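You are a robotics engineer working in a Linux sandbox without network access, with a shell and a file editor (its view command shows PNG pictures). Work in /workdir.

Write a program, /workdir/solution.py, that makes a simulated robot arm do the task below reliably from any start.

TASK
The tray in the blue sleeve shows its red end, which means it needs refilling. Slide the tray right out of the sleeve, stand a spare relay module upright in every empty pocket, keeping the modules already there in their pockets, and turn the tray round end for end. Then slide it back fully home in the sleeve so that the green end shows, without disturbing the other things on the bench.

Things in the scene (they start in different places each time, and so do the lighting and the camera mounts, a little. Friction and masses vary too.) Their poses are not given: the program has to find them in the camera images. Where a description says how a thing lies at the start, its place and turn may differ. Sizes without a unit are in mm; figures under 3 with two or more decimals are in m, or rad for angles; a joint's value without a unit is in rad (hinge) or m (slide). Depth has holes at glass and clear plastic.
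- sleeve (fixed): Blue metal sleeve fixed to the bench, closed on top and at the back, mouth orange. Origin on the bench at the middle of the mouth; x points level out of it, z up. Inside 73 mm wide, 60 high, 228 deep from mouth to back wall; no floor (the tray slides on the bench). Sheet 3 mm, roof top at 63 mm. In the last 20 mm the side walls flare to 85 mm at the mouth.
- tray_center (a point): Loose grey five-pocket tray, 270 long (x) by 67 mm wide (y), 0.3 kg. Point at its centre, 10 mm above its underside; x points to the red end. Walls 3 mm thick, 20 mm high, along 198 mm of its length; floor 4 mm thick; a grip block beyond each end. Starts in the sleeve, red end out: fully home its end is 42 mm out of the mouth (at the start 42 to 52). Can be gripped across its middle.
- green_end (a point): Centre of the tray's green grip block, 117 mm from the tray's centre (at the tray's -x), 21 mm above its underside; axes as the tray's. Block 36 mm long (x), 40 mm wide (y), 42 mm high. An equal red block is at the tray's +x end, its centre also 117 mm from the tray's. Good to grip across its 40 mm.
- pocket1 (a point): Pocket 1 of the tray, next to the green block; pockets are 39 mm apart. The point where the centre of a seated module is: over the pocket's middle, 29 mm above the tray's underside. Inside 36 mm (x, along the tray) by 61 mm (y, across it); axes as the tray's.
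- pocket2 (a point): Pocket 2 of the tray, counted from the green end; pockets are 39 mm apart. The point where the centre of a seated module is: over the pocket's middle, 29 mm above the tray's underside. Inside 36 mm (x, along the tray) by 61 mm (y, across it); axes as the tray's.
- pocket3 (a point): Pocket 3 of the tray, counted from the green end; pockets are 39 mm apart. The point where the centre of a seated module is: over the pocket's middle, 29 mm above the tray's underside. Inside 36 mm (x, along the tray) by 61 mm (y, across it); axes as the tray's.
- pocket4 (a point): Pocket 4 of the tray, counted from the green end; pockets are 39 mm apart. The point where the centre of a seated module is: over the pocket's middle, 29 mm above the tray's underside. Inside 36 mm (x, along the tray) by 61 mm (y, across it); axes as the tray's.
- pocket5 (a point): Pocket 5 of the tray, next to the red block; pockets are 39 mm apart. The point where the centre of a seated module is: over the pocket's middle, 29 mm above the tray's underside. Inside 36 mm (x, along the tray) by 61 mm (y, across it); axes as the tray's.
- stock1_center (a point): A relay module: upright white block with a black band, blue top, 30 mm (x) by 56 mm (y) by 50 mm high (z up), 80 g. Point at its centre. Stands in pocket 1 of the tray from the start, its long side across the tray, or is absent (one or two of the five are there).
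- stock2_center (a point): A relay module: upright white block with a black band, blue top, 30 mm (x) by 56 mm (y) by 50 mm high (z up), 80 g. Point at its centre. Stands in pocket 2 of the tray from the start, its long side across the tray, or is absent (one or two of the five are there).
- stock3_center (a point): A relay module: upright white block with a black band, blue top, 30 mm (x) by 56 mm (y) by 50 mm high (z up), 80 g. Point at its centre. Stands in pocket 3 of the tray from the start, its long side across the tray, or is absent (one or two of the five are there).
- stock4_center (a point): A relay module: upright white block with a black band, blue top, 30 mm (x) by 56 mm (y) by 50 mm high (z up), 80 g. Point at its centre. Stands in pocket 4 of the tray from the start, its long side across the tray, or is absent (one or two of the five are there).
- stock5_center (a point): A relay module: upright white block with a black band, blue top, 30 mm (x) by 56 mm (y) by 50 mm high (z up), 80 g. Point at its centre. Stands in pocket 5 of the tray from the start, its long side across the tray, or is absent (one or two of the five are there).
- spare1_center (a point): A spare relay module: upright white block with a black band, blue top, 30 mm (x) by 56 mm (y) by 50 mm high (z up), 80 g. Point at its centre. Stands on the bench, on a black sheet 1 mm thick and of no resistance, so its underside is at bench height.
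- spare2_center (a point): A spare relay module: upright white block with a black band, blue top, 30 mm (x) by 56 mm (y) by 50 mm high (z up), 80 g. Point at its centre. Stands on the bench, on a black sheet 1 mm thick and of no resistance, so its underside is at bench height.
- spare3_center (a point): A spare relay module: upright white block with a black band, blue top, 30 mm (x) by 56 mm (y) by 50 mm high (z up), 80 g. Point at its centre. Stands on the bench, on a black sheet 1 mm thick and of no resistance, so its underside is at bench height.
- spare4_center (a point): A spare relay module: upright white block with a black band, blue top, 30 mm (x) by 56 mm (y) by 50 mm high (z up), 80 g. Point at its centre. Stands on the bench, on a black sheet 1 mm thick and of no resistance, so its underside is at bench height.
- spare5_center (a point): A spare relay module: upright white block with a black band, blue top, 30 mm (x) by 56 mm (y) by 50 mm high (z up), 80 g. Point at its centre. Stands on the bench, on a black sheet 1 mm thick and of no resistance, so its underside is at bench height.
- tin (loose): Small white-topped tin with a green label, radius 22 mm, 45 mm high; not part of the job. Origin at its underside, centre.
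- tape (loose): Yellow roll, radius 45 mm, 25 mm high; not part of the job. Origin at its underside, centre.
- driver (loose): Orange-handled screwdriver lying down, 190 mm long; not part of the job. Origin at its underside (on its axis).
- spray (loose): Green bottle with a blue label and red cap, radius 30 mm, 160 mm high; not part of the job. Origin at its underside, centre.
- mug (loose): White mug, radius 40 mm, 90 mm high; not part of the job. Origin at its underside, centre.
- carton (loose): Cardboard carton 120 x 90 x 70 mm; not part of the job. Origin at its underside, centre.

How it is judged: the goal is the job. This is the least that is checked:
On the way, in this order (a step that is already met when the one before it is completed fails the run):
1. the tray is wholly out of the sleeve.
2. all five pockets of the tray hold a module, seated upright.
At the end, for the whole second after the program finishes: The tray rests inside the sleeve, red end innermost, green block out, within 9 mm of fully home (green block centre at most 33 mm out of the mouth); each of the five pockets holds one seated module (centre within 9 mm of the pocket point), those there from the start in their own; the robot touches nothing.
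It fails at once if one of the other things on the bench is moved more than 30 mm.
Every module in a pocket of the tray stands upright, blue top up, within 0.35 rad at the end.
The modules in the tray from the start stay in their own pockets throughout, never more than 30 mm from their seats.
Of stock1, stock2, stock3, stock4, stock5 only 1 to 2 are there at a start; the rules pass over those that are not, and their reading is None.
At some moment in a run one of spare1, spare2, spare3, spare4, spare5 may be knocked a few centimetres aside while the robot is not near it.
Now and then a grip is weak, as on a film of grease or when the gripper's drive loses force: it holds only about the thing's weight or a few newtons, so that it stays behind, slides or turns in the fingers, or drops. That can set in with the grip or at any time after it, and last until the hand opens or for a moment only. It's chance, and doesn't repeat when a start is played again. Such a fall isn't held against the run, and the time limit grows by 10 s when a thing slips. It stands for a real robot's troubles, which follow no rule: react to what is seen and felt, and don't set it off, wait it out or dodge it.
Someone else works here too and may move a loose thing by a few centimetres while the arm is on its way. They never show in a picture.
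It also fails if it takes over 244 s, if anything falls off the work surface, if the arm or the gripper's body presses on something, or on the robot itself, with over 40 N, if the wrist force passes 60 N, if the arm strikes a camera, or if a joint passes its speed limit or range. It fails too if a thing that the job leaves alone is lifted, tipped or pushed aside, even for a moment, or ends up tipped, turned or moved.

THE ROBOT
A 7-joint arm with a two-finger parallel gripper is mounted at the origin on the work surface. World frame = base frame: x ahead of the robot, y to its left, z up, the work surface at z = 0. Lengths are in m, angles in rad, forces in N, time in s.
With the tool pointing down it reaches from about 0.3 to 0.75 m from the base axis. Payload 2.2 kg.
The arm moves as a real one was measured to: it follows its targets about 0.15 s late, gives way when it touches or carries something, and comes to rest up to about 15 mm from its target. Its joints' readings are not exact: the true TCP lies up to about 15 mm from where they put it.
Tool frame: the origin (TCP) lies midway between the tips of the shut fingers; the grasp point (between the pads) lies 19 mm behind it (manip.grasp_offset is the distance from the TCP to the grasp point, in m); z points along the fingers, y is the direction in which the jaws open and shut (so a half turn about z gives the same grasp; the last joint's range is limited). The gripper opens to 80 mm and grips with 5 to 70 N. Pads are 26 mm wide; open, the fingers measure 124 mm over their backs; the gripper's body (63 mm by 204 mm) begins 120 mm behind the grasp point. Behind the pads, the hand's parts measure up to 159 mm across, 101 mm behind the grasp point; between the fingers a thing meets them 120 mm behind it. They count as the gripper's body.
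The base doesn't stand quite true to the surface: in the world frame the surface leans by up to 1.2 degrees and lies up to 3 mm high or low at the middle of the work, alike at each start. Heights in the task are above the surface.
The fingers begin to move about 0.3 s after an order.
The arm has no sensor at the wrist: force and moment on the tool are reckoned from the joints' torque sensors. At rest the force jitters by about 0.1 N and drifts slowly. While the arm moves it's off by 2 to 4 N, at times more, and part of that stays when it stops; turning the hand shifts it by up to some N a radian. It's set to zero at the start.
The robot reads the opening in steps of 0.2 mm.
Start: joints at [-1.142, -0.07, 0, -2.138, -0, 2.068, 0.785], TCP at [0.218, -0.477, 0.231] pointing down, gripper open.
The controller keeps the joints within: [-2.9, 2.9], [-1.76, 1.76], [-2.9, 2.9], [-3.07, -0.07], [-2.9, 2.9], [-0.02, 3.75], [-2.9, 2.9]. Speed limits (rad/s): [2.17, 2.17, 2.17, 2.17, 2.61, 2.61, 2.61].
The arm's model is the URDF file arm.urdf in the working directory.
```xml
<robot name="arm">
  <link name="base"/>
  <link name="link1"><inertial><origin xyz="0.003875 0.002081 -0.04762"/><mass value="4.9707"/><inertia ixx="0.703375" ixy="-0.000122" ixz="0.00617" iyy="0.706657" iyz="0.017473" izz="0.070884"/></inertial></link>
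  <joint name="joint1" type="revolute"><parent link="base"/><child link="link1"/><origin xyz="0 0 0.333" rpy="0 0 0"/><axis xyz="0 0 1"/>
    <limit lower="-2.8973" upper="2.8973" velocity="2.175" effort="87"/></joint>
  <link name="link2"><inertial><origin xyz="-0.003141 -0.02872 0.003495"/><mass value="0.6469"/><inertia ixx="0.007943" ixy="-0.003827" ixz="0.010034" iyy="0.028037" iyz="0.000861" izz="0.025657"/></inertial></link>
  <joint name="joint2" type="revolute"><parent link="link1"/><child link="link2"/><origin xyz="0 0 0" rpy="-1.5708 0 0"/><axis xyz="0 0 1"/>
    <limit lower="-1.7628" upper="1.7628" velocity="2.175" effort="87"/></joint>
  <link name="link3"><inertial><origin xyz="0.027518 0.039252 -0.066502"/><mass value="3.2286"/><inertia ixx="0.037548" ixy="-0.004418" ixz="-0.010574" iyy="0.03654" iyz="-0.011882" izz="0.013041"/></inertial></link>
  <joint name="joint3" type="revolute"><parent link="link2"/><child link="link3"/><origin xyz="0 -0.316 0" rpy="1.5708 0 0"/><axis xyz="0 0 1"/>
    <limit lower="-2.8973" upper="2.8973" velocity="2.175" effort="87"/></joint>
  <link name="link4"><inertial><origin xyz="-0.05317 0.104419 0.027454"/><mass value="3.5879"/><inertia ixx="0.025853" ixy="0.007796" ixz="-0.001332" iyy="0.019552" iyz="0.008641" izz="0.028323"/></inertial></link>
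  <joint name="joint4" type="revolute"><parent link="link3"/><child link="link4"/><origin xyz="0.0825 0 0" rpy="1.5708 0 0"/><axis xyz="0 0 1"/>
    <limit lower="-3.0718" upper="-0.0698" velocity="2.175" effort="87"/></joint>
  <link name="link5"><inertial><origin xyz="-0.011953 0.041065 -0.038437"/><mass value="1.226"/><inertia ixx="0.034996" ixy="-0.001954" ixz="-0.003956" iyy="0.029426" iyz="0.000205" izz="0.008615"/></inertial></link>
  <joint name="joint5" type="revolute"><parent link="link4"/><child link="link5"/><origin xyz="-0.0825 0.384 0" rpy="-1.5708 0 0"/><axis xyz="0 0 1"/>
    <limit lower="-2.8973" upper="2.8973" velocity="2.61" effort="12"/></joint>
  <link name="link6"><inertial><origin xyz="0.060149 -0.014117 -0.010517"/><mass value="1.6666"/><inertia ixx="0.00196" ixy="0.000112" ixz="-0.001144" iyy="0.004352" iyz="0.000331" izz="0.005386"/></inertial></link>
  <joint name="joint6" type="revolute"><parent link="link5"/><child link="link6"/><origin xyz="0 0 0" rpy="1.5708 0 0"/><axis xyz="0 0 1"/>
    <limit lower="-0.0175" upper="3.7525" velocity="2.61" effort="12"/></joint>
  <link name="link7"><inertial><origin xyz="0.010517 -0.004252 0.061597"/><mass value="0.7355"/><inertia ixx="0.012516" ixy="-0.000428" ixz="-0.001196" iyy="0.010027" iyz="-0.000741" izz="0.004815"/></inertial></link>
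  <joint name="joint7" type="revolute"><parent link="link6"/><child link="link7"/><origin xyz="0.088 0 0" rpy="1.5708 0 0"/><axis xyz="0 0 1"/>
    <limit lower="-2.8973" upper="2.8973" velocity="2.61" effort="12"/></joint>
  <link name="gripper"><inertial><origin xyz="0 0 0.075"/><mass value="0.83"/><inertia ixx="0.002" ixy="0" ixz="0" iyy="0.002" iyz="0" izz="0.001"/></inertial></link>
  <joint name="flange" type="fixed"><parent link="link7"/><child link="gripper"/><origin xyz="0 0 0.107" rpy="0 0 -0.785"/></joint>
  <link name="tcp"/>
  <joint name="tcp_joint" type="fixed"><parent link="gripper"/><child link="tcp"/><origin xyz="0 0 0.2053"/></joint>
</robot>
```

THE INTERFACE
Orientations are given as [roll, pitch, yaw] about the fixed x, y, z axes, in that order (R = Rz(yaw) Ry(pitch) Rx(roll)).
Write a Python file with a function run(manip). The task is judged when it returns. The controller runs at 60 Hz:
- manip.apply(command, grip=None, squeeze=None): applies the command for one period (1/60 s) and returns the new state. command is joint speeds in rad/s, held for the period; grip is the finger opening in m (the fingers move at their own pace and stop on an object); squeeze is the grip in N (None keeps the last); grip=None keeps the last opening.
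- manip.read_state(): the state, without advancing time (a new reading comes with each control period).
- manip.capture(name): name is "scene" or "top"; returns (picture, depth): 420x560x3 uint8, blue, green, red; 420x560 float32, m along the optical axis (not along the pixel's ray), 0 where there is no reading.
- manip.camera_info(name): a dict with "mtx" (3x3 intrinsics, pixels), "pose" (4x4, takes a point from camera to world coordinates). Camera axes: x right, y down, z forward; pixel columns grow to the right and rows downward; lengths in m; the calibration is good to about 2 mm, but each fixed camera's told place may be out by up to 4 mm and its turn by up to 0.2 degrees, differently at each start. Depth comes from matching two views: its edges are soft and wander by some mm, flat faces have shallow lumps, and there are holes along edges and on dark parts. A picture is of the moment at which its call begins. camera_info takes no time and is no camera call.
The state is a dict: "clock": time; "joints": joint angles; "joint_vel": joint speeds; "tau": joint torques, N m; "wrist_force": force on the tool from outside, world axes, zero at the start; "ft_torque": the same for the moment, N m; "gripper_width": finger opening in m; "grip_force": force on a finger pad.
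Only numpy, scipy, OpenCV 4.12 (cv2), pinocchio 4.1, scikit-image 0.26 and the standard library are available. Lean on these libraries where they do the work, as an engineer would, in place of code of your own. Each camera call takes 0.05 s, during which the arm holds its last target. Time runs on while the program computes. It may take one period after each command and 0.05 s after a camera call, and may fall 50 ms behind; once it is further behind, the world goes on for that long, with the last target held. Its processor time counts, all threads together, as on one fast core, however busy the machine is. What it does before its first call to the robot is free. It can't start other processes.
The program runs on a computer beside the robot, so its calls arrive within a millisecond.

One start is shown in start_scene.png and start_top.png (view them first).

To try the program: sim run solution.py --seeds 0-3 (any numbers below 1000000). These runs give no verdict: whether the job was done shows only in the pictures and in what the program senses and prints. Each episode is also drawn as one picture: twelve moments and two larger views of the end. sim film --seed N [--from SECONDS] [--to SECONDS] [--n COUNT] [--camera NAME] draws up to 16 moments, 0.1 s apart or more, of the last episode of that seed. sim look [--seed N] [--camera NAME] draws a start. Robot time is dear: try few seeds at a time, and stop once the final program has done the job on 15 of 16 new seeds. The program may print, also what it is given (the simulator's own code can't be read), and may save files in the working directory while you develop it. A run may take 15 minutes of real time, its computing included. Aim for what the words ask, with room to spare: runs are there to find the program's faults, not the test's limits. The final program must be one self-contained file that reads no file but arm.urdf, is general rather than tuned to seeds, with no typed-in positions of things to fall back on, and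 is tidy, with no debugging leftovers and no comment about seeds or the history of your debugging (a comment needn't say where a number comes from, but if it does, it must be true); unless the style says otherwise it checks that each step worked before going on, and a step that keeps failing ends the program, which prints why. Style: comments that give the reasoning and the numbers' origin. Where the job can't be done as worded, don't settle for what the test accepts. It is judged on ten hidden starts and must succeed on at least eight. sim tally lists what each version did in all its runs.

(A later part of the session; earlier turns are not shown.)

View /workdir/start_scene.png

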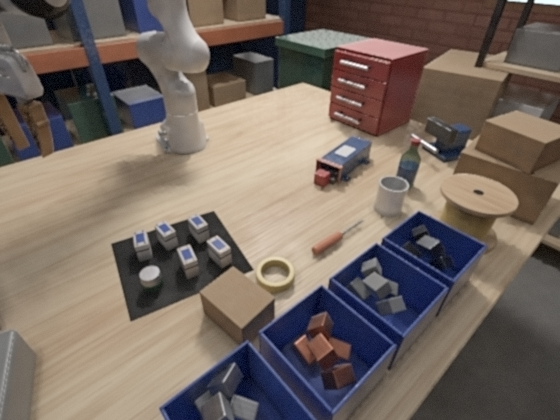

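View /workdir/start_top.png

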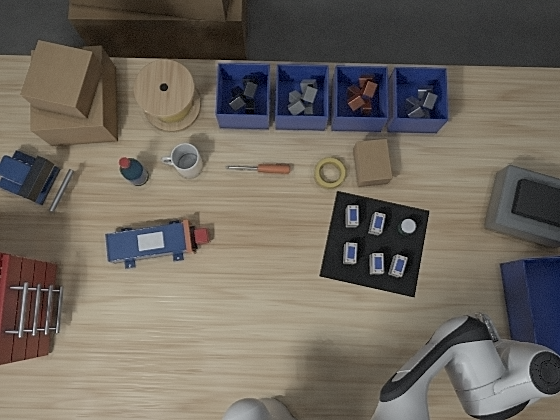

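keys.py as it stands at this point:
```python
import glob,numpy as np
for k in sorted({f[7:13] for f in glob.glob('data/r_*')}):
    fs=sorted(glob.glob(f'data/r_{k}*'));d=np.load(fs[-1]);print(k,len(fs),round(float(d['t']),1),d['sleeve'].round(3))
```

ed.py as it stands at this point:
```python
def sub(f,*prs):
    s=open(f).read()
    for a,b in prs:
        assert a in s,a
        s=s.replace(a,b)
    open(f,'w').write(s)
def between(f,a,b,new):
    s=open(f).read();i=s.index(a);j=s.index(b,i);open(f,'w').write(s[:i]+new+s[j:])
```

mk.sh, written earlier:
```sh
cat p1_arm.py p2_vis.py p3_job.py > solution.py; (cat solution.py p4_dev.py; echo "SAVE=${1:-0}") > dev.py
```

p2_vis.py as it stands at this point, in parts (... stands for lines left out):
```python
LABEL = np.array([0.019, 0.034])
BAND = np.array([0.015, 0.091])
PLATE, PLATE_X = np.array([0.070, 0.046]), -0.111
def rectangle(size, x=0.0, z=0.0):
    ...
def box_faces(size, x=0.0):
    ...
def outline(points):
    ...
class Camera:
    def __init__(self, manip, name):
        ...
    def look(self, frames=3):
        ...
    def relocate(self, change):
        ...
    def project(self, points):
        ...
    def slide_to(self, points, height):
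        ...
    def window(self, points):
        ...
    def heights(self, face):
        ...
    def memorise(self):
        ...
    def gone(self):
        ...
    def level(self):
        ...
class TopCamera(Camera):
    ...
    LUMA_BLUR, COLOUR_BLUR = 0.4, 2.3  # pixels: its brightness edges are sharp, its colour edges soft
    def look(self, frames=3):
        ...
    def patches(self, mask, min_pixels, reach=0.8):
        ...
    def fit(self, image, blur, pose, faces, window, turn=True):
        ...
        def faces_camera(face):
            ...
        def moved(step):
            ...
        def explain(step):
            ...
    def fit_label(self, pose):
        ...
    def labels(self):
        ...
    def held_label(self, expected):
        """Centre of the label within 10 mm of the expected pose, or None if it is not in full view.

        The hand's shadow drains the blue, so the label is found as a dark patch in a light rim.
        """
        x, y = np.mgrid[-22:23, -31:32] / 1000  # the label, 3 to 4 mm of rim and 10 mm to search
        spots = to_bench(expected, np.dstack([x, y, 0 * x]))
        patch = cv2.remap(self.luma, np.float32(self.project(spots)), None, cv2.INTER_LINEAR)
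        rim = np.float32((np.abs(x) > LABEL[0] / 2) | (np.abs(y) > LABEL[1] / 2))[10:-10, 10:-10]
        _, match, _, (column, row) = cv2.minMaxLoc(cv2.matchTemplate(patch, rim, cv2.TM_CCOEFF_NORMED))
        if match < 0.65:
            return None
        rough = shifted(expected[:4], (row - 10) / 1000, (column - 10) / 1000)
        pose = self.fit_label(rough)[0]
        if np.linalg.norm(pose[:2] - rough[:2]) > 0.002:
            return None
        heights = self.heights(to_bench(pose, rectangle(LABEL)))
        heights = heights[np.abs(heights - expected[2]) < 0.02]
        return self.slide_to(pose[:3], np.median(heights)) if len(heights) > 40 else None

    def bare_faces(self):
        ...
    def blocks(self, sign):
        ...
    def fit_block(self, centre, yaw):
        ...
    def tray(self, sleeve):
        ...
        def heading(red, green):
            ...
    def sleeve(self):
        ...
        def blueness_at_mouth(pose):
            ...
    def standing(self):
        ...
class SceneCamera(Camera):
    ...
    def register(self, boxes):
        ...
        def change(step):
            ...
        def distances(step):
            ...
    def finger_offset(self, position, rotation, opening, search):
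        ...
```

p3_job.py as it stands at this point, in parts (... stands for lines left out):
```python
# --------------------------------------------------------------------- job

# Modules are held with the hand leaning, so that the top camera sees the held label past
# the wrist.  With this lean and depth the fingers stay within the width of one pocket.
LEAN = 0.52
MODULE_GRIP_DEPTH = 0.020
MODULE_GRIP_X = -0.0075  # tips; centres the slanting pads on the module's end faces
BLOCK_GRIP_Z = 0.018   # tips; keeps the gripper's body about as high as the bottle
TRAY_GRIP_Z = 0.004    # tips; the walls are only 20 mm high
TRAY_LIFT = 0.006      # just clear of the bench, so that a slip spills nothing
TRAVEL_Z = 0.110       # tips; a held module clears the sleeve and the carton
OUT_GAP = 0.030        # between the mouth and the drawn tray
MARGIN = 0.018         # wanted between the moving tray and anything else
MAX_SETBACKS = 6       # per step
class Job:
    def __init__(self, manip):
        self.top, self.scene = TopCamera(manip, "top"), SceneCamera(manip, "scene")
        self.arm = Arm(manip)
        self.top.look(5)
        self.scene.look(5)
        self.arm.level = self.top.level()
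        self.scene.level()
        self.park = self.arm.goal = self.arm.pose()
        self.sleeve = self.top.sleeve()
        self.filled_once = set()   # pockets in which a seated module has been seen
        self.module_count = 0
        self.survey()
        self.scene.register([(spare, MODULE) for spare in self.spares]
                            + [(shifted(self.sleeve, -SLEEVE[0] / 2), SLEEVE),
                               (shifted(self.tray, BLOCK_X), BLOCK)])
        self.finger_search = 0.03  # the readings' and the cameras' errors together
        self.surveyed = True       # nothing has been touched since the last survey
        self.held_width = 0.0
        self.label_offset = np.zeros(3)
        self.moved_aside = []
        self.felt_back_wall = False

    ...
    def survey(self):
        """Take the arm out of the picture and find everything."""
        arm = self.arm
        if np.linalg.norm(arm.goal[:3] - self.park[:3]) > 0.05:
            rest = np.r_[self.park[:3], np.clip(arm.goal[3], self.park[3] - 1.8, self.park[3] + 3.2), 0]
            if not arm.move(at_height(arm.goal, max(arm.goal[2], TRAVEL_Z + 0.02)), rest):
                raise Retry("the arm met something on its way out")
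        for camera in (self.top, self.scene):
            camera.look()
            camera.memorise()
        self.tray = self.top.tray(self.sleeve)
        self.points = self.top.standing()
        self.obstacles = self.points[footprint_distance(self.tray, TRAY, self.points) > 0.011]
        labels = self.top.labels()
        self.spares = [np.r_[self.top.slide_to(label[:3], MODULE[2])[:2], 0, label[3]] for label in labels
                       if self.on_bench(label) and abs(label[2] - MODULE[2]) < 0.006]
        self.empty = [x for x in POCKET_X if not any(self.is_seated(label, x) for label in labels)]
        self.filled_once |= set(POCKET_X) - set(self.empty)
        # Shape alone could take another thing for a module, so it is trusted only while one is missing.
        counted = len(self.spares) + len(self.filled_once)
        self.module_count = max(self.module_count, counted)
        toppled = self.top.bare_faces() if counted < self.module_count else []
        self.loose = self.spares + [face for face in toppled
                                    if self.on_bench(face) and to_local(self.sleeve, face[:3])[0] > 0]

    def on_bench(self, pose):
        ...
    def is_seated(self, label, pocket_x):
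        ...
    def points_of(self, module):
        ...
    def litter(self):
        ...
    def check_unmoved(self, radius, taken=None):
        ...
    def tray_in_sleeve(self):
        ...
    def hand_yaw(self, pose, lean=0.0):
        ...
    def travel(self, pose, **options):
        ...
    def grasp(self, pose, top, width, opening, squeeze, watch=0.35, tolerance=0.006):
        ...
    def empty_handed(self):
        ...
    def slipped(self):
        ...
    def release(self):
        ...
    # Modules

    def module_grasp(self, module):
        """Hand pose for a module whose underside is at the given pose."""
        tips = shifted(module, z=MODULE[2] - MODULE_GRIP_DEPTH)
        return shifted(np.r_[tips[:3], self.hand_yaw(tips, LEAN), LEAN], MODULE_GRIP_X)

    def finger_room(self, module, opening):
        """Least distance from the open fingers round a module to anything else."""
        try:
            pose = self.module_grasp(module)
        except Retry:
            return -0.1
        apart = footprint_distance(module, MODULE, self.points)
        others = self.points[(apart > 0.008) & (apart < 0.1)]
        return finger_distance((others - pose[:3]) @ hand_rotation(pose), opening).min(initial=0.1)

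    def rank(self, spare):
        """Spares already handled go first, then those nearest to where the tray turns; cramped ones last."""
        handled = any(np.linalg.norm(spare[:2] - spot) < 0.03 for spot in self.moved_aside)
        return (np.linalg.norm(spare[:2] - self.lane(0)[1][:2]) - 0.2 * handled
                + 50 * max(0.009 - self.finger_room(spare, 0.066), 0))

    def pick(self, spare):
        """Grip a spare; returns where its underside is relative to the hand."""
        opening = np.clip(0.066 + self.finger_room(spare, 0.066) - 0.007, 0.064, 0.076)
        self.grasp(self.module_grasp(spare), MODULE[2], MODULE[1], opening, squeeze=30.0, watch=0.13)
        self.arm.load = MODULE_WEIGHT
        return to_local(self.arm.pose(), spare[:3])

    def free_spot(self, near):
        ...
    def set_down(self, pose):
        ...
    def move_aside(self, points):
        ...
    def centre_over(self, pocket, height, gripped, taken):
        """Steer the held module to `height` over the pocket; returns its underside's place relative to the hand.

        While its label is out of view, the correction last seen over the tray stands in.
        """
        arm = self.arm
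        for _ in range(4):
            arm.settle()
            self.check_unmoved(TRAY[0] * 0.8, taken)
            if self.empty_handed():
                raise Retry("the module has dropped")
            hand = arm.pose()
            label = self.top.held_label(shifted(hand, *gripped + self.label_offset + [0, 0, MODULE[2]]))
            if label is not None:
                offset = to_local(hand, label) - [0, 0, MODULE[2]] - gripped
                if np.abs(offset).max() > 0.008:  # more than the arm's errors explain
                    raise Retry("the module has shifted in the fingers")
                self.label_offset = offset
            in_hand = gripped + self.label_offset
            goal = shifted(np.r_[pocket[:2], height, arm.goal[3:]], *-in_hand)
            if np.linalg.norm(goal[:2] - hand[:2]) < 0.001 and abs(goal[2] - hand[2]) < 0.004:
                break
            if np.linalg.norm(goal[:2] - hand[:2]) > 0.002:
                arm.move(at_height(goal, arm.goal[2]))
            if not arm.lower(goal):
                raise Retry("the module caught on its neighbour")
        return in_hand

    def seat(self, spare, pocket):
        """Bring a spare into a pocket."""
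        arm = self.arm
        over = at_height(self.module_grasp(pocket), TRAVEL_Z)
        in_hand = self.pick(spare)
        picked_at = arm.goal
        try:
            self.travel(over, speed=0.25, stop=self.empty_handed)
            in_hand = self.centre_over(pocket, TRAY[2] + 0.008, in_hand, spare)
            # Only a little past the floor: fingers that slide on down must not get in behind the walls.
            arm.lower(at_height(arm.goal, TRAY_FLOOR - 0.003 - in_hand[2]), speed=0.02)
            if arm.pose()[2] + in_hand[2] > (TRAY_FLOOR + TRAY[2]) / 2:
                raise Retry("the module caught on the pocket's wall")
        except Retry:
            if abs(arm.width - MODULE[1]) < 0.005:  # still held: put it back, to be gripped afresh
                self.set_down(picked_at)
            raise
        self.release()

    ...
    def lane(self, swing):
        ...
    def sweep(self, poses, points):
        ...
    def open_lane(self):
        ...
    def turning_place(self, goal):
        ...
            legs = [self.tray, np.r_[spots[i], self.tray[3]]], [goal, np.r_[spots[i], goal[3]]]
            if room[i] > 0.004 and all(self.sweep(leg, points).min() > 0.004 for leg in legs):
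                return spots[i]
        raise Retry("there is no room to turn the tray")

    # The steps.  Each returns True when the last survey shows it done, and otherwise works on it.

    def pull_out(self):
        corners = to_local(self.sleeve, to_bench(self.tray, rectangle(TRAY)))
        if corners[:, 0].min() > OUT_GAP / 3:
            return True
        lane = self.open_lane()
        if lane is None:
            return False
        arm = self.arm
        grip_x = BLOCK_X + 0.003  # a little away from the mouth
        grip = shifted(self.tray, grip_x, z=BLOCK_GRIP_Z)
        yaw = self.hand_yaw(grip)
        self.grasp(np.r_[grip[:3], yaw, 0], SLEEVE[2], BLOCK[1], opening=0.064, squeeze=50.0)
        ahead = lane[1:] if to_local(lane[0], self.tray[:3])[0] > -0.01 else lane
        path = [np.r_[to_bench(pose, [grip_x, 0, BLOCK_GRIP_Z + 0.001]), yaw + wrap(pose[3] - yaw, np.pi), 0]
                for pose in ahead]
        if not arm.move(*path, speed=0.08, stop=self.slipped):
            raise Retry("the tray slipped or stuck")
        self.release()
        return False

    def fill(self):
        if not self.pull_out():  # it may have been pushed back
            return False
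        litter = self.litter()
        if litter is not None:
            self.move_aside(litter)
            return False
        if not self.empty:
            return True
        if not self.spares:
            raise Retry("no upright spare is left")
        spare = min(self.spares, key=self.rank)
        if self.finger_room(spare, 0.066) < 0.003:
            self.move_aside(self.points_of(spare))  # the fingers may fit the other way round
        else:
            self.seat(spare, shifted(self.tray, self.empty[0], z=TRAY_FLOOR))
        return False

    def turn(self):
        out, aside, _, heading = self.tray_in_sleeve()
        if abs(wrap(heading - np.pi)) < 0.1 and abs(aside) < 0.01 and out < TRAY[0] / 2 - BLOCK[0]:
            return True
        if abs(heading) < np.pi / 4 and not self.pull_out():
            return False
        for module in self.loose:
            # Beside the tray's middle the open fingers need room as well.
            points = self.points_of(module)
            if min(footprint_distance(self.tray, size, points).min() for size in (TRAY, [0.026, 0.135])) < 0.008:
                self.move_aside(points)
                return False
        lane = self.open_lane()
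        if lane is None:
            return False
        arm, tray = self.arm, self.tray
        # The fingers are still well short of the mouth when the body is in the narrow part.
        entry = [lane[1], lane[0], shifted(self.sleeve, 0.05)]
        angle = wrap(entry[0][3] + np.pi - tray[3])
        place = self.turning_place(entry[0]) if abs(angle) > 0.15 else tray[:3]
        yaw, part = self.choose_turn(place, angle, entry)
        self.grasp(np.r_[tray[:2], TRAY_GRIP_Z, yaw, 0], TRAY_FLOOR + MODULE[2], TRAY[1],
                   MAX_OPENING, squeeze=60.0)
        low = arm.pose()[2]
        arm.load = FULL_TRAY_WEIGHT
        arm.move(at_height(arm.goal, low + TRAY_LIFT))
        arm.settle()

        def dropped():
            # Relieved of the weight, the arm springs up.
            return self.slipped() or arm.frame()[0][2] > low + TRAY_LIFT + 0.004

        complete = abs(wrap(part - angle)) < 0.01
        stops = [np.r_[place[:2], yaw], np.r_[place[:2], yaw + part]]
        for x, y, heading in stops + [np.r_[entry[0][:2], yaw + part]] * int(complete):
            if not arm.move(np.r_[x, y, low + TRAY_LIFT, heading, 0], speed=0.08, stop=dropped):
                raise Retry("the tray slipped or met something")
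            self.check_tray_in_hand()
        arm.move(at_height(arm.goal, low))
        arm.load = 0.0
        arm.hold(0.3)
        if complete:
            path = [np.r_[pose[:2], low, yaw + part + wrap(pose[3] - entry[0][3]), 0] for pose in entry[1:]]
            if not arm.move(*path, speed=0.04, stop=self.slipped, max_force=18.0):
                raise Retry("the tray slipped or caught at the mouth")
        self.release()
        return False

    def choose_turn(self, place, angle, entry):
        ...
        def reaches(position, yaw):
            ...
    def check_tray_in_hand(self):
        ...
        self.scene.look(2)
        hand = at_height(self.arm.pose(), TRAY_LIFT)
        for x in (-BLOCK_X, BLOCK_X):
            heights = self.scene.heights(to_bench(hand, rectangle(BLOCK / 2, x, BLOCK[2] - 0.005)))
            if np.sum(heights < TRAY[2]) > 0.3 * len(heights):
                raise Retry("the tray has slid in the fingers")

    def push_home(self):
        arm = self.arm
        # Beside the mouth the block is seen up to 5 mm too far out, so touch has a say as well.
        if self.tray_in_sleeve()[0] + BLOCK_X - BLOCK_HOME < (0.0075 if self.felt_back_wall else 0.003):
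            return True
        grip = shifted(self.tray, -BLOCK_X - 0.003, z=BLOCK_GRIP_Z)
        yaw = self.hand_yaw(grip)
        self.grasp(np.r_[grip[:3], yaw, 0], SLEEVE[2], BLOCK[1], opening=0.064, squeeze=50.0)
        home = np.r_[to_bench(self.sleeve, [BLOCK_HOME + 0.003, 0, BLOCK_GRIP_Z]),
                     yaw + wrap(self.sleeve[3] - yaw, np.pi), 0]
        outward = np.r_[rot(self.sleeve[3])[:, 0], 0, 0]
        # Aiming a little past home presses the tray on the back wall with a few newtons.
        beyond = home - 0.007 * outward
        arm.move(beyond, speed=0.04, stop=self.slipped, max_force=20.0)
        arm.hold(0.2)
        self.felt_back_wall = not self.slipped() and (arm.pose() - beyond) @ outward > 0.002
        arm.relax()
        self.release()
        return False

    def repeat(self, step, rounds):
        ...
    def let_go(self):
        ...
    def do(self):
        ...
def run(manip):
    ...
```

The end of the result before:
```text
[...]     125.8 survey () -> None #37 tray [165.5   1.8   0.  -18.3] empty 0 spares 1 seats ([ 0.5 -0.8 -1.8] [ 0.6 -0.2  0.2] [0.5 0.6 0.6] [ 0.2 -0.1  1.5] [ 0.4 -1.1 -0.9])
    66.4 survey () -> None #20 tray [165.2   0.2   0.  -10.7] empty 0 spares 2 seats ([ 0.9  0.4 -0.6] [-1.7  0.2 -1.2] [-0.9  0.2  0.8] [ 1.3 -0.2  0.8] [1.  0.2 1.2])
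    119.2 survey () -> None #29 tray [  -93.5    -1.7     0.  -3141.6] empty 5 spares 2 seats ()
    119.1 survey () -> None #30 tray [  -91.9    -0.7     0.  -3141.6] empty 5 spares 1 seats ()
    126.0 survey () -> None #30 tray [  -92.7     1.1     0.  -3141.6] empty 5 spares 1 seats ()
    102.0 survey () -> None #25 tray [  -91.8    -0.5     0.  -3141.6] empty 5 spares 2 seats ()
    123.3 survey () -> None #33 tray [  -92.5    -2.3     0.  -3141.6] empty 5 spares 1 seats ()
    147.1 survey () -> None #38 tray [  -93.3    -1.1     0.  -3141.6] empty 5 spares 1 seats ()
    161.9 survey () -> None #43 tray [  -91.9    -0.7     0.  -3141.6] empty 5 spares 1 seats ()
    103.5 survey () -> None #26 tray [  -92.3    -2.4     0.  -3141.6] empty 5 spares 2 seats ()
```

```bash
cd /workdir; for s in 105 106; do awk "/^seed $s:/,/Done/" log2.txt | grep -v release | head -24; done; awk "/^seed 106:/,/Done/" log2.txt | grep survey | cut -c1-90; python3 keys.py
```

```bash
cd /workdir; cp $(ls -t pics/film_*_106.png | head -1) pics/b.png
```

View /workdir/pics/b.png

```text
seed 105: ran (148.74 s, 0.53 s of it while the program computed)
  peaks (forces smoothed over 0.04 s; joint_speed as a share of its limit): {'wrist_N': 9.51, 'joint_speed': 0.67}; upsets: ['spare3 knocked at 25.3 s']
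  printed:
    0.0 survey () -> None #1 tray [-89.8  -3.3   0.    0. ] empty 5 spares 5 seats ()
    5.8 finger_offset  -> [ 0.8  4.6 -6.2] 
    15.5 survey () -> None #4 tray [165.4   0.1   0.  -17. ] empty 4 spares 5 seats ([-1.6  0.  -0.2])
    19.2 finger_offset  -> [-1.4  6.9 -4.3] 
    21.9 pick  -> [  7.4   0.4 -29.5] 54.1
    25.2 held_label  -> [477.8 247.5 129.1] 
    27.0 held_label  -> [478.9 244.5  76.9] 
    27.0 centre_over  -> [  8.4   1.4 -31.2] 
    27.85   FORCE [-1.9  3.  11. ] [ 480.6  236.1   48.5 1564.2  520.6] 54.1 0.0
    28.1   move stopped, short by [ 0.9  0.4 17.  -1.   0.2] [-3.6 -3.1  0.5] 54.1 29.98913649469614
    33.50   FORCE [-4.6  5.7 16.6] [ 451.4 -228.3   29.1 1283.1  521. ] 54.1 0.0
    33.8   move stopped, short by [ 1.2 -1.4 19.7  1.6  5.4] [-2.  -3.  -1.7] 54.1 29.98601708561182
    34 s, fill: the module caught on the pocket's wall; looking again
    37.0 survey () -> None #9 tray [165.4   0.1   0.  -16.7] empty 4 spares 5 seats ([-1.7  0.1 -0.8])
    40.7 finger_offset  -> [ 0.3  1.2 -0.8] 
    43.4 pick  -> [  7.5   0.2 -29.6] 54.1
    46.4 held_label  -> [477.8 247.7 127.5] 
    48.2 held_label  -> [478.7 244.3  78.5] 
    48.9 held_label  -> [478.9 245.6  78.3] 
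    48.9 centre_over  -> [  9.1   1.8 -30.8] 
    55.5 survey () -> None #15 tray [165.4   0.5   0.  -20.2] empty 3 spares 4 seats ([ 1.2 -1.6 -1.2] [-1.7 -0.4 -0.9])
seed 106: ran (163.5 s, 0.6 s of it while the program computed)
  peaks (forces smoothed over 0.04 s; joint_speed as a share of its limit): {'wrist_N': 11.04, 'joint_speed': 0.67}; upsets: ['spare2 knocked at 43.4 s']
  printed:
    0.0 survey () -> None #1 tray [-84.1  -3.5   0.    0. ] empty 5 spares 5 seats ()
    5.6 finger_offset  -> [-5.6 -1.1 -5.3] 
    15.2 survey () -> None #4 tray [165.6   1.5   0.  -16.9] empty 4 spares 5 seats ([ 0.5  1.  -0.1])
    19.1 finger_offset  -> [ 0.3  4.5 -5.1] 
    21.7 pick  -> [  7.5   0.2 -29.8] 54.2
    24.2 held_label  -> [540.6 140.7 127.6] 
    25.6 held_label  -> [541.1 139.4  76.3] 
    25.6 centre_over  -> [  7.7   1.1 -33.7] 
    26.8   move stopped, short by [ 0.8 -0.1 15.   1.3  1.6] [-2.1 -6.4  1.3] 54.2 29.975770376622677
    31.91   FORCE [-5.6  5.9 15.4] [ 602.4 -233.6   29.6 1780.4  520. ] 54.2 0.0
    32.2   move stopped, short by [ 1.2 -1.1 20.1  1.6  6.7] [-2.2 -6.6  2.4] 54.2 29.97781489044428
    33 s, fill: the module caught on the pocket's wall; looking again
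    35.6 survey () -> None #9 tray [165.6   1.4   0.  -17. ] empty 4 spares 5 seats ([0.5 0.8 1.3])
    39.2 finger_offset  -> [ 0.1 -0.1 -0.2] 
    42.2 pick  -> [  7.7   0.3 -29.8] 54.2
    45.4 held_label  -> [541.  140.6 125.5] 
    46.7 held_label  -> [540.5 139.2  78.3] 
    47.3 held_label  -> [541.7 139.6  77.5] 
    47.3 centre_over  -> [  7.6   1.2 -34.1] 
    53.3 survey () -> None #15 tray [165.4   1.7   0.  -18.9] empty 3 spares 4 seats ([ 0.7 -0.8 -1.5] [ 0.6  0.9 -0.8])
    57.1 finger_offset  -> [-0.5  0.1 -2.6] 
    0.0 survey () -> None #1 tray [-84.1  -3.5   0.    0. ] empty 5 spares 5 seats ()
    15.2 survey () -> None #4 tray [165.6   1.5   0.  -16.9] empty 4 spares 5 seats ([ 0.5
    35.6 survey () -> None #9 tray [165.6   1.4   0.  -17. ] empty 4 spares 5 seats ([0.5 
    53.3 survey () -> None #15 tray [165.4   1.7   0.  -18.9] empty 3 spares 4 seats ([ 0.
    63.4 survey () -> None #18 tray [165.4   1.7   0.  -19.2] empty 3 spares 4 seats ([ 0.
    80.3 survey () -> None #24 tray [165.4   1.7   0.  -18.7] empty 2 spares 3 seats ([ 0.
    96.1 survey () -> None #29 tray [165.3   1.7   0.  -19.3] empty 1 spares 2 seats ([ 0.
    110.3 survey () -> None #32 tray [165.3   1.7   0.  -19.1] empty 1 spares 2 seats ([ 0
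    125.8 survey () -> None #37 tray [165.5   1.8   0.  -18.3] empty 0 spares 1 seats ([ 0
    145.5 survey () -> None #40 tray [  51.5    0.4    0.  3127.6] empty 1 spares 1 seats 
    161.9 survey () -> None #43 tray [  -91.9    -0.7     0.  -3141.6] empty 5 spares 1 se
0.3081 33 123.3 [ 0.495  0.124  0.    -1.74 ]
0.3127 38 147.1 [ 0.477  0.333  0.    -1.561]
0.3163 25 102.0 [ 0.445  0.173  0.    -1.402]
0.3191 26 103.5 [ 0.426  0.239  0.    -1.464]
0.3235 29 119.2 [ 0.394  0.287  0.    -1.782]
0.3247 43 161.9 [ 0.539  0.227  0.    -1.576]
0.3285 30 119.1 [ 0.415  0.161  0.    -1.524]
0.3374 30 126.0 [ 0.361  0.253  0.    -1.662]
```

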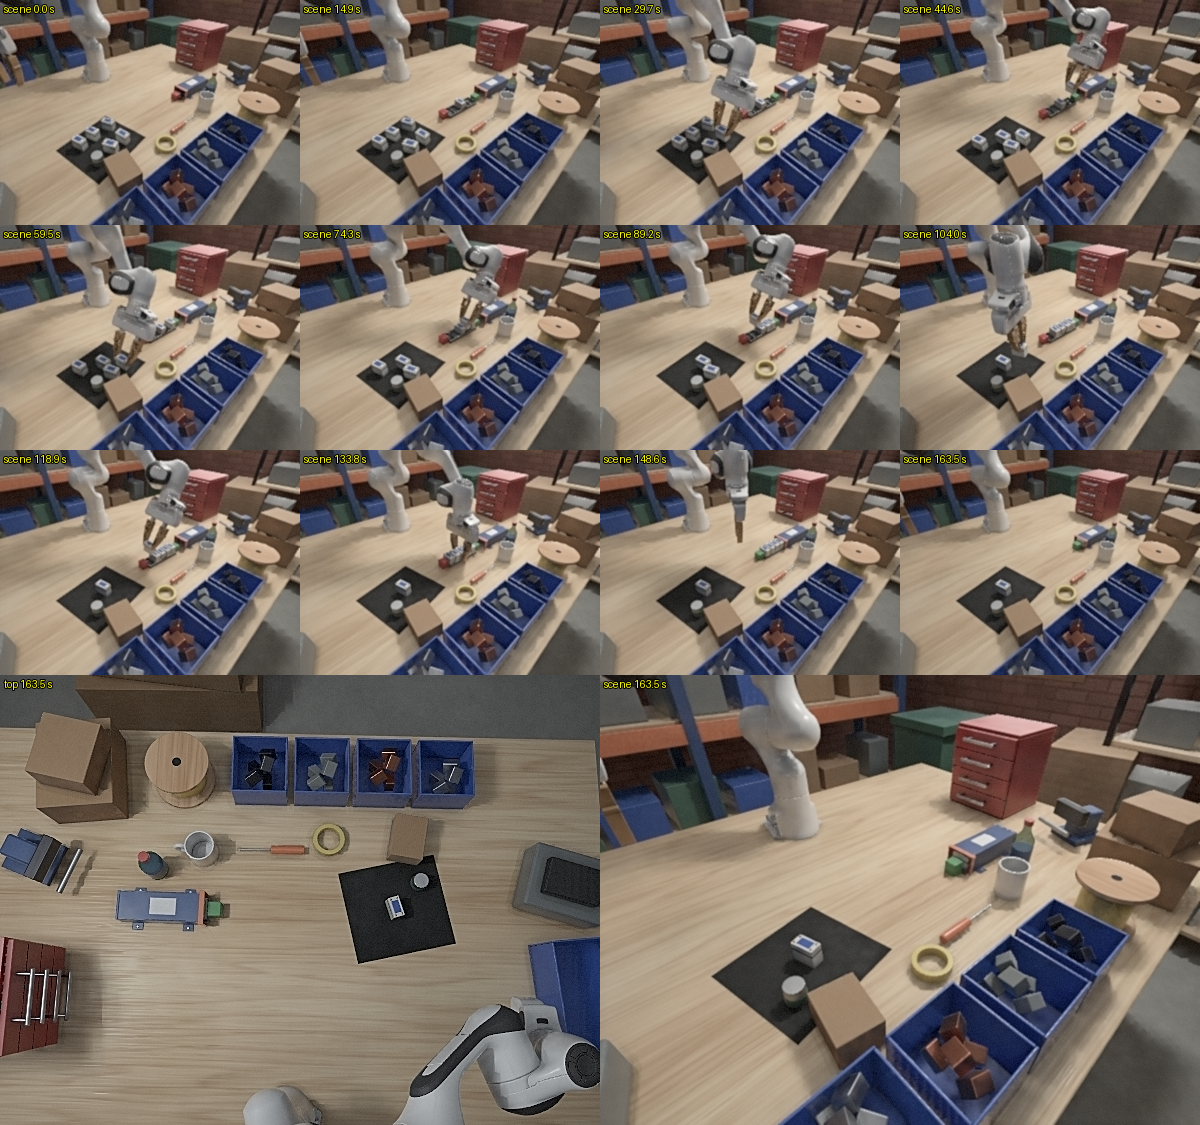

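```bash
cd /workdir; python3 - <<'E'
from ed import *
J='p3_job.py'
sub('p2_vis.py',("Centre of the label within","Pose of the label within"),("return self.slide_to(pose[:3], np.median(heights)) if","return np.r_[self.slide_to(pose[:3], np.median(heights)), pose[3]] if"))
sub(J,('''to_local(hand, label) - [0, 0, MODULE[2]] - gripped
                if np.abs(offset).max() > 0.008:''','''to_local(hand, label[:3]) - [0, 0, MODULE[2]] - gripped
                if np.any(np.abs(offset) > [0.008, 0.008, 0.010]):'''),
("                self.label_offset = offset\n","                self.label_offset = offset\n                self.yaw_errors.append(label[3] - hand[3])\n"),
('''            goal = shifted(np.r_[pocket[:2], height, arm.goal[3:]], *-in_hand)
''','''            # The pads square the module, so a label seen askew shows the hand's own error.
            yaw = hand[3] + wrap(pocket[3] - hand[3], np.pi) - np.median(self.yaw_errors)
            goal = shifted(np.r_[pocket[:2], height, yaw, LEAN], *-in_hand)
'''),("        self.moved_aside = []\n","        self.yaw_errors = [0.0]\n        self.moved_aside = []\n"),
('''    def seat(self''','''    def lower_into_pocket(self, underside):
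        """Lower the centred module, whose underside is at this height over the tips, to the pocket's floor.

        A slight tilt of the hand puts its foot a little off its label, so if it lands
        on a wall it is tried again 2 mm to each side.
        """
        arm = self.arm
        centred = arm.goal
        for x, y in 0.002 * np.array([[0, 0], [0, -1], [0, 1], [1, 0], [-1, 0]]):
            above = shifted(centred, x, y)
            if x or y:
                arm.move(at_height(arm.goal, centred[2]), above)
                arm.settle()
            # Only a little past the floor: fingers that slide on down must not get in behind the walls.
            arm.lower(at_height(above, TRAY_FLOOR - 0.003 - underside), speed=0.02)
            if self.slipped():
                raise Retry("the module has slipped")
            if arm.pose()[2] + underside < (TRAY_FLOOR + TRAY[2]) / 2:
                return
        raise Retry("the module caught on the pocket's wall")

    def seat(self'''))
between(J,"            # Only a little past the floor: fingers that slide on down must not get in behind the walls.\n            arm.lower(at_height(arm.goal","        except Retry:\n            if abs","            self.lower_into_pocket(in_hand[2])\n")
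sub(J,('''            rest = np.r_[self.park[:3], np.clip''','''            # The hand keeps its heading as far as the last joint allows, which saves turning it back.
            rest = np.r_[self.park[:3], np.clip'''),
('''        opening = np.clip(0.066 + self.finger_room(spare, 0.066) - 0.007, 0.064, 0.076)
''','''        # The room is shared between the module and whatever stands next to it.
        opening = np.clip(SNUG_OPENING + self.finger_room(spare) - 0.007, 0.064, 0.076)
'''),("finger_room(spare, 0.066)","finger_room(spare)"),("def finger_room(self, module, opening)","def finger_room(self, module)"),("hand_rotation(pose), opening)","hand_rotation(pose), SNUG_OPENING)"),
("BLOCK_GRIP_Z = 0.018","SNUG_OPENING = 0.066   # 5 mm to each side of a module\nBLOCK_GRIP_Z = 0.018"),
("        self.label_offset = np.zeros(3)\n","        self.label_offset = np.zeros(3)  # held label as seen over the tray, less as gripped\n"),
("    def pull_out(self):\n",'    def pull_out(self):\n        """Slide the tray right out by its red block."""\n'),
("    def fill(self):\n",'    def fill(self):\n        """Seat one spare, after clearing any dropped module off the tray."""\n'),
("    def turn(self):\n",'    def turn(self):\n        """Turn the tray by its middle, where it balances, and start its red end into the mouth."""\n'),
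("    def push_home(self):\n",'    def push_home(self):\n        """Slide the tray to the back wall by its green block."""\n'))
E
rm -f data/r_*; sh mk.sh 0; (cat dev.py p5_inj.py; echo "SALT=3;INJ={30:[None,(2.3,3.4)]}
_c=Job.centre_over
def _c2(s,p,*a):
    if len(s.empty)==1:p=shifted(p,0,.0035)
    r=_c(s,p,*a);print('yaw',np.array(s.yaw_errors)*1e3);return r
Job.centre_over=_c2") > inj.py; sim run inj.py --seeds 105-106 | grep -v "finger_off\|release\|pick \|centre_over\|held_l"
```

```text
seed 105: ran (155.64 s, 0.59 s of it while the program computed)
  peaks (forces smoothed over 0.04 s; joint_speed as a share of its limit): {'wrist_N': 10.14, 'joint_speed': 0.67}; upsets: ['spare3 knocked at 25.3 s']
  printed:
    0.0 survey () -> None #0 tray [-89.8  -3.3   0.    0. ] empty 5 spares 5 seats ()
    15.5 survey () -> None #0 tray [165.4   0.1   0.  -17. ] empty 4 spares 5 seats ([-1.6  0.  -0.2])
    yaw [ 0.  38.2  5. ]
    27.84   FORCE [-1.4  3.3 10.8] [ 480.2  235.9   48.8 1544.7  520.5] 54.1 0.0
    28.1   move stopped, short by [ 0.8  0.4 16.9 -1.7  0.4] [-3.7 -3.2  0.6] 54.1 29.988897666335106
    30.5   move stopped, short by [-0.1  0.7 16.9  0.2  1. ] [-2.8 -5.4 -0.5] 54.1 29.989336095750332
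    32.67   FORCE [-3.2  3.  12.8] [ 477.5  235.8   48.7 1544.8  520.5] 54.1 0.0
    32.9   move stopped, short by [-0.   0.2 16.9 -0.6 -0.1] [-2.9 -3.7 -0.3] 54.1 29.98755220323801
    35.0   move stopped, short by [ 0.2  0.5 16.5  1.1 -0.7] [-2.6 -2.2 -0.5] 54.1 29.986636228859425
    37.24   FORCE [-1.8  1.2 11.1] [ 479.6  233.6   49.  1546.2  519.9] 54.1 0.0
    37.5   move stopped, short by [ 0.3  0.1 16.9  0.2  0.6] [-2.6 -4.2  0.8] 54.1 29.989415938646793
    42.89   FORCE [-4.5  5.6 17.3] [ 451.4 -228.3   29.1 1283.1  521. ] 54.1 0.0
    43.2   move stopped, short by [ 1.2 -1.4 19.7  1.7  5.4] [-2.4 -2.4  0.6] 54.1 29.98600322753191
    44 s, fill: the module caught on the pocket's wall; looking again
    46.4 survey () -> None #0 tray [165.4   0.1   0.  -17. ] empty 4 spares 5 seats ([-1.4 -0.1  1. ])
       INJECT at 55.3
    55.7   grip force fell 0.0 58.7
    57 s, fill: the module has dropped; looking again
    62.5 survey () -> None #0 tray [165.1  -0.    0.  -12.5] empty 3 spares 4 seats ([-0.2 -0.4 -2.1] [-1.6  0.2 -0.6])
    yaw [ 0.  38.2  5.  40.1 40.7 67.6  9.2 40.9]
    81.0 survey () -> None #0 tray [165.2  -0.    0.  -12.3] empty 2 spares 3 seats ([-0.1 -0.5 -1.2] [-1.4  0.1  0.4] [ 0.6 -0.3 -0.3])
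    yaw [ 0.  38.2  5.  40.1 40.7 67.6  9.2 40.9 41.4 -0.1 60.1]
    98.6 survey () -> None #0 tray [165.1  -0.    0.  -12.4] empty 1 spares 2 seats ([-0.  -0.5 -0.8] [-1.5  0.2 -0.1] [ 0.6 -0.3 -0.3] [ 1.1 -0.1  0.8])
    yaw [ 0.  38.2  5.  40.1 40.7 67.6  9.2 40.9 41.4 -0.1 60.1  5.   6.5]
    115.0 survey () -> None #0 tray [165.3  -0.1   0.  -12.4] empty 0 spares 1 seats ([-0.1 -0.5 -0.5] [-1.6  0.2  0. ] [ 0.4 -0.3 -0.2] [ 0.9 -0.   0.7] [ 1.   2.2 -2.2])
    115.0 choose_turn  -> (-1573.0 3154.0) 
    138.3 survey () -> None #0 tray [  49.     0.2    0.  3131.3] empty 1 spares 1 seats ([ 1.4 -0.4  0.1] [-0.4  0.7 -0.8] [ 2.5  0.3 -0.4] [3.1 0.8 3.4])
    150.1 push_home () -> False True
    154.0 survey () -> None #0 tray [  -93.7    -1.1     0.  -3141.6] empty 5 spares 1 seats ([13.2 20.4  7.5])
    154.0 push_home () -> True True
    Done: the tray is full and home, green end out.
seed 106: ran (165.04 s, 0.74 s of it while the program computed)
  peaks (forces smoothed over 0.04 s; joint_speed as a share of its limit): {'wrist_N': 10.06, 'joint_speed': 0.67}; upsets: ['spare2 knocked at 41.6 s']
  printed:
    0.0 survey () -> None #0 tray [-84.1  -3.5   0.    0. ] empty 5 spares 5 seats ()
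    15.2 survey () -> None #0 tray [165.6   1.3   0.  -17.8] empty 4 spares 5 seats ([ 0.4  1.1 -0.3])
    yaw [0.  1.2 2.3]
    26.8   move stopped, short by [ 0.9 -0.  16.2  1.3  1.5] [-2.5 -6.3  1.2] 54.2 29.975766465067863
    33.8 survey () -> None #0 tray [165.5   1.6   0.  -19.6] empty 3 spares 4 seats ([ 0.9  0.5 -1.7] [ 0.5  0.8 -0.3])
       INJECT at 42.0
    42.3   grip force fell 17.367736230173705 54.7
    44.07   FORCE [-1.5  1.4 12.9] [ 541.4   92.7   70.2 1545.1  521.2] 0.5 0.0
    44.3   move stopped, short by [ 2.3 -0.3 11.1  1.5  3.3] [-0.1 -6.2  2.7] 0.5 0.20331927066953304
    44 s, fill: the module caught on its neighbour; looking again
    48.6 survey () -> None #0 tray [165.4   1.6   0.  -20.4] empty 3 spares 3 seats ([ 1.   0.5 -2.1] [-1.2  5.3  6. ] [0.6 0.8 0.3])
    59.60   FORCE [-3.7 -1.7 16.2] [ 419.9  220.    36.3 1617.8   -0. ] 60.2 0.0
    59.9   move stopped, short by [ 1.   0.7 27.1  1.4 -1.3] [ 0.4 -5.7 -0.7] 60.2 28.068601952959398
    60.5 move_aside  -> None 
    64.1 survey () -> None #0 tray [165.4   1.7   0.  -20.3] empty 3 spares 4 seats ([ 1.   0.4 -1.5] [ 0.6  0.8 -0.2])
    yaw [ 0.   1.2  2.3 15.5 11.6 13.6]
    82.2 survey () -> None #0 tray [165.4   1.6   0.  -20.3] empty 2 spares 3 seats ([ 0.8  0.8 -3.5] [0.5 0.3 0.3] [0.6 0.8 0.1])
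    yaw [  0.    1.2   2.3  15.5  11.6  13.6   8.7 -18.9]
    94.1   move stopped, short by [ 1.3 -0.1  4.6  0.1  2. ] [-0.5 -3.8  1.7] 54.2 29.97440379112959
    98.1 survey () -> None #0 tray [165.4   1.7   0.  -20.1] empty 1 spares 2 seats ([ 1.   0.5 -2. ] [ 0.4  0.3 -0.3] [0.7 0.8 0. ] [1.1 0.1 0.2])
    107.70   FORCE [-4.9  2.9 16.5] [ 540.  -199.9   27.6  353.8    0.5] 28.1 0.0
    108.0   move stopped, short by [ 0.8 -0.2 18.2 -0.3 -1.3] [-2.9 -2.2 -0.1] 28.1 29.950984977185726
    108.7 move_aside  -> None 
    111.3 survey () -> None #0 tray [165.4   1.6   0.  -20.6] empty 1 spares 2 seats ([ 0.9  0.5 -2.2] [0.5 0.2 0.4] [0.6 0.8 0.4] [1.1 0.1 0.7])
    yaw [  0.    1.2   2.3  15.5  11.6  13.6   8.7 -18.9   3.3  -5.8]
    127.2 survey () -> None #0 tray [165.6   1.7   0.  -19.8] empty 0 spares 1 seats ([ 0.8  0.4 -1.4] [0.4 0.1 1. ] [0.5 0.7 0.4] [ 0.9 -0.   1.2] [ 0.8  3.  -2.4])
    127.2 choose_turn  -> (1545.6 -3121.8) 
    146.9 survey () -> None #0 tray [  52.1   -0.6    0.  3135.9] empty 1 spares 1 seats ([ 1.4 -2.2 -0.2] [ 0.6 -1.8 -1.9] [ 0.6 -0.9  0.3] [ 2.1 -1.6  1.6])
    160.2 push_home () -> False True
    163.4 survey () -> None #0 tray [  -92.3    -0.4     0.  -3141.6] empty 5 spares 1 seats ()
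    163.4 push_home () -> True True
    Done: the tray is full and home, green end out.
seed 105 drawn, picture: /workdir/pics/film_52_105.png
seed 106 drawn, picture: /workdir/pics/film_52_106.png
2 run
```

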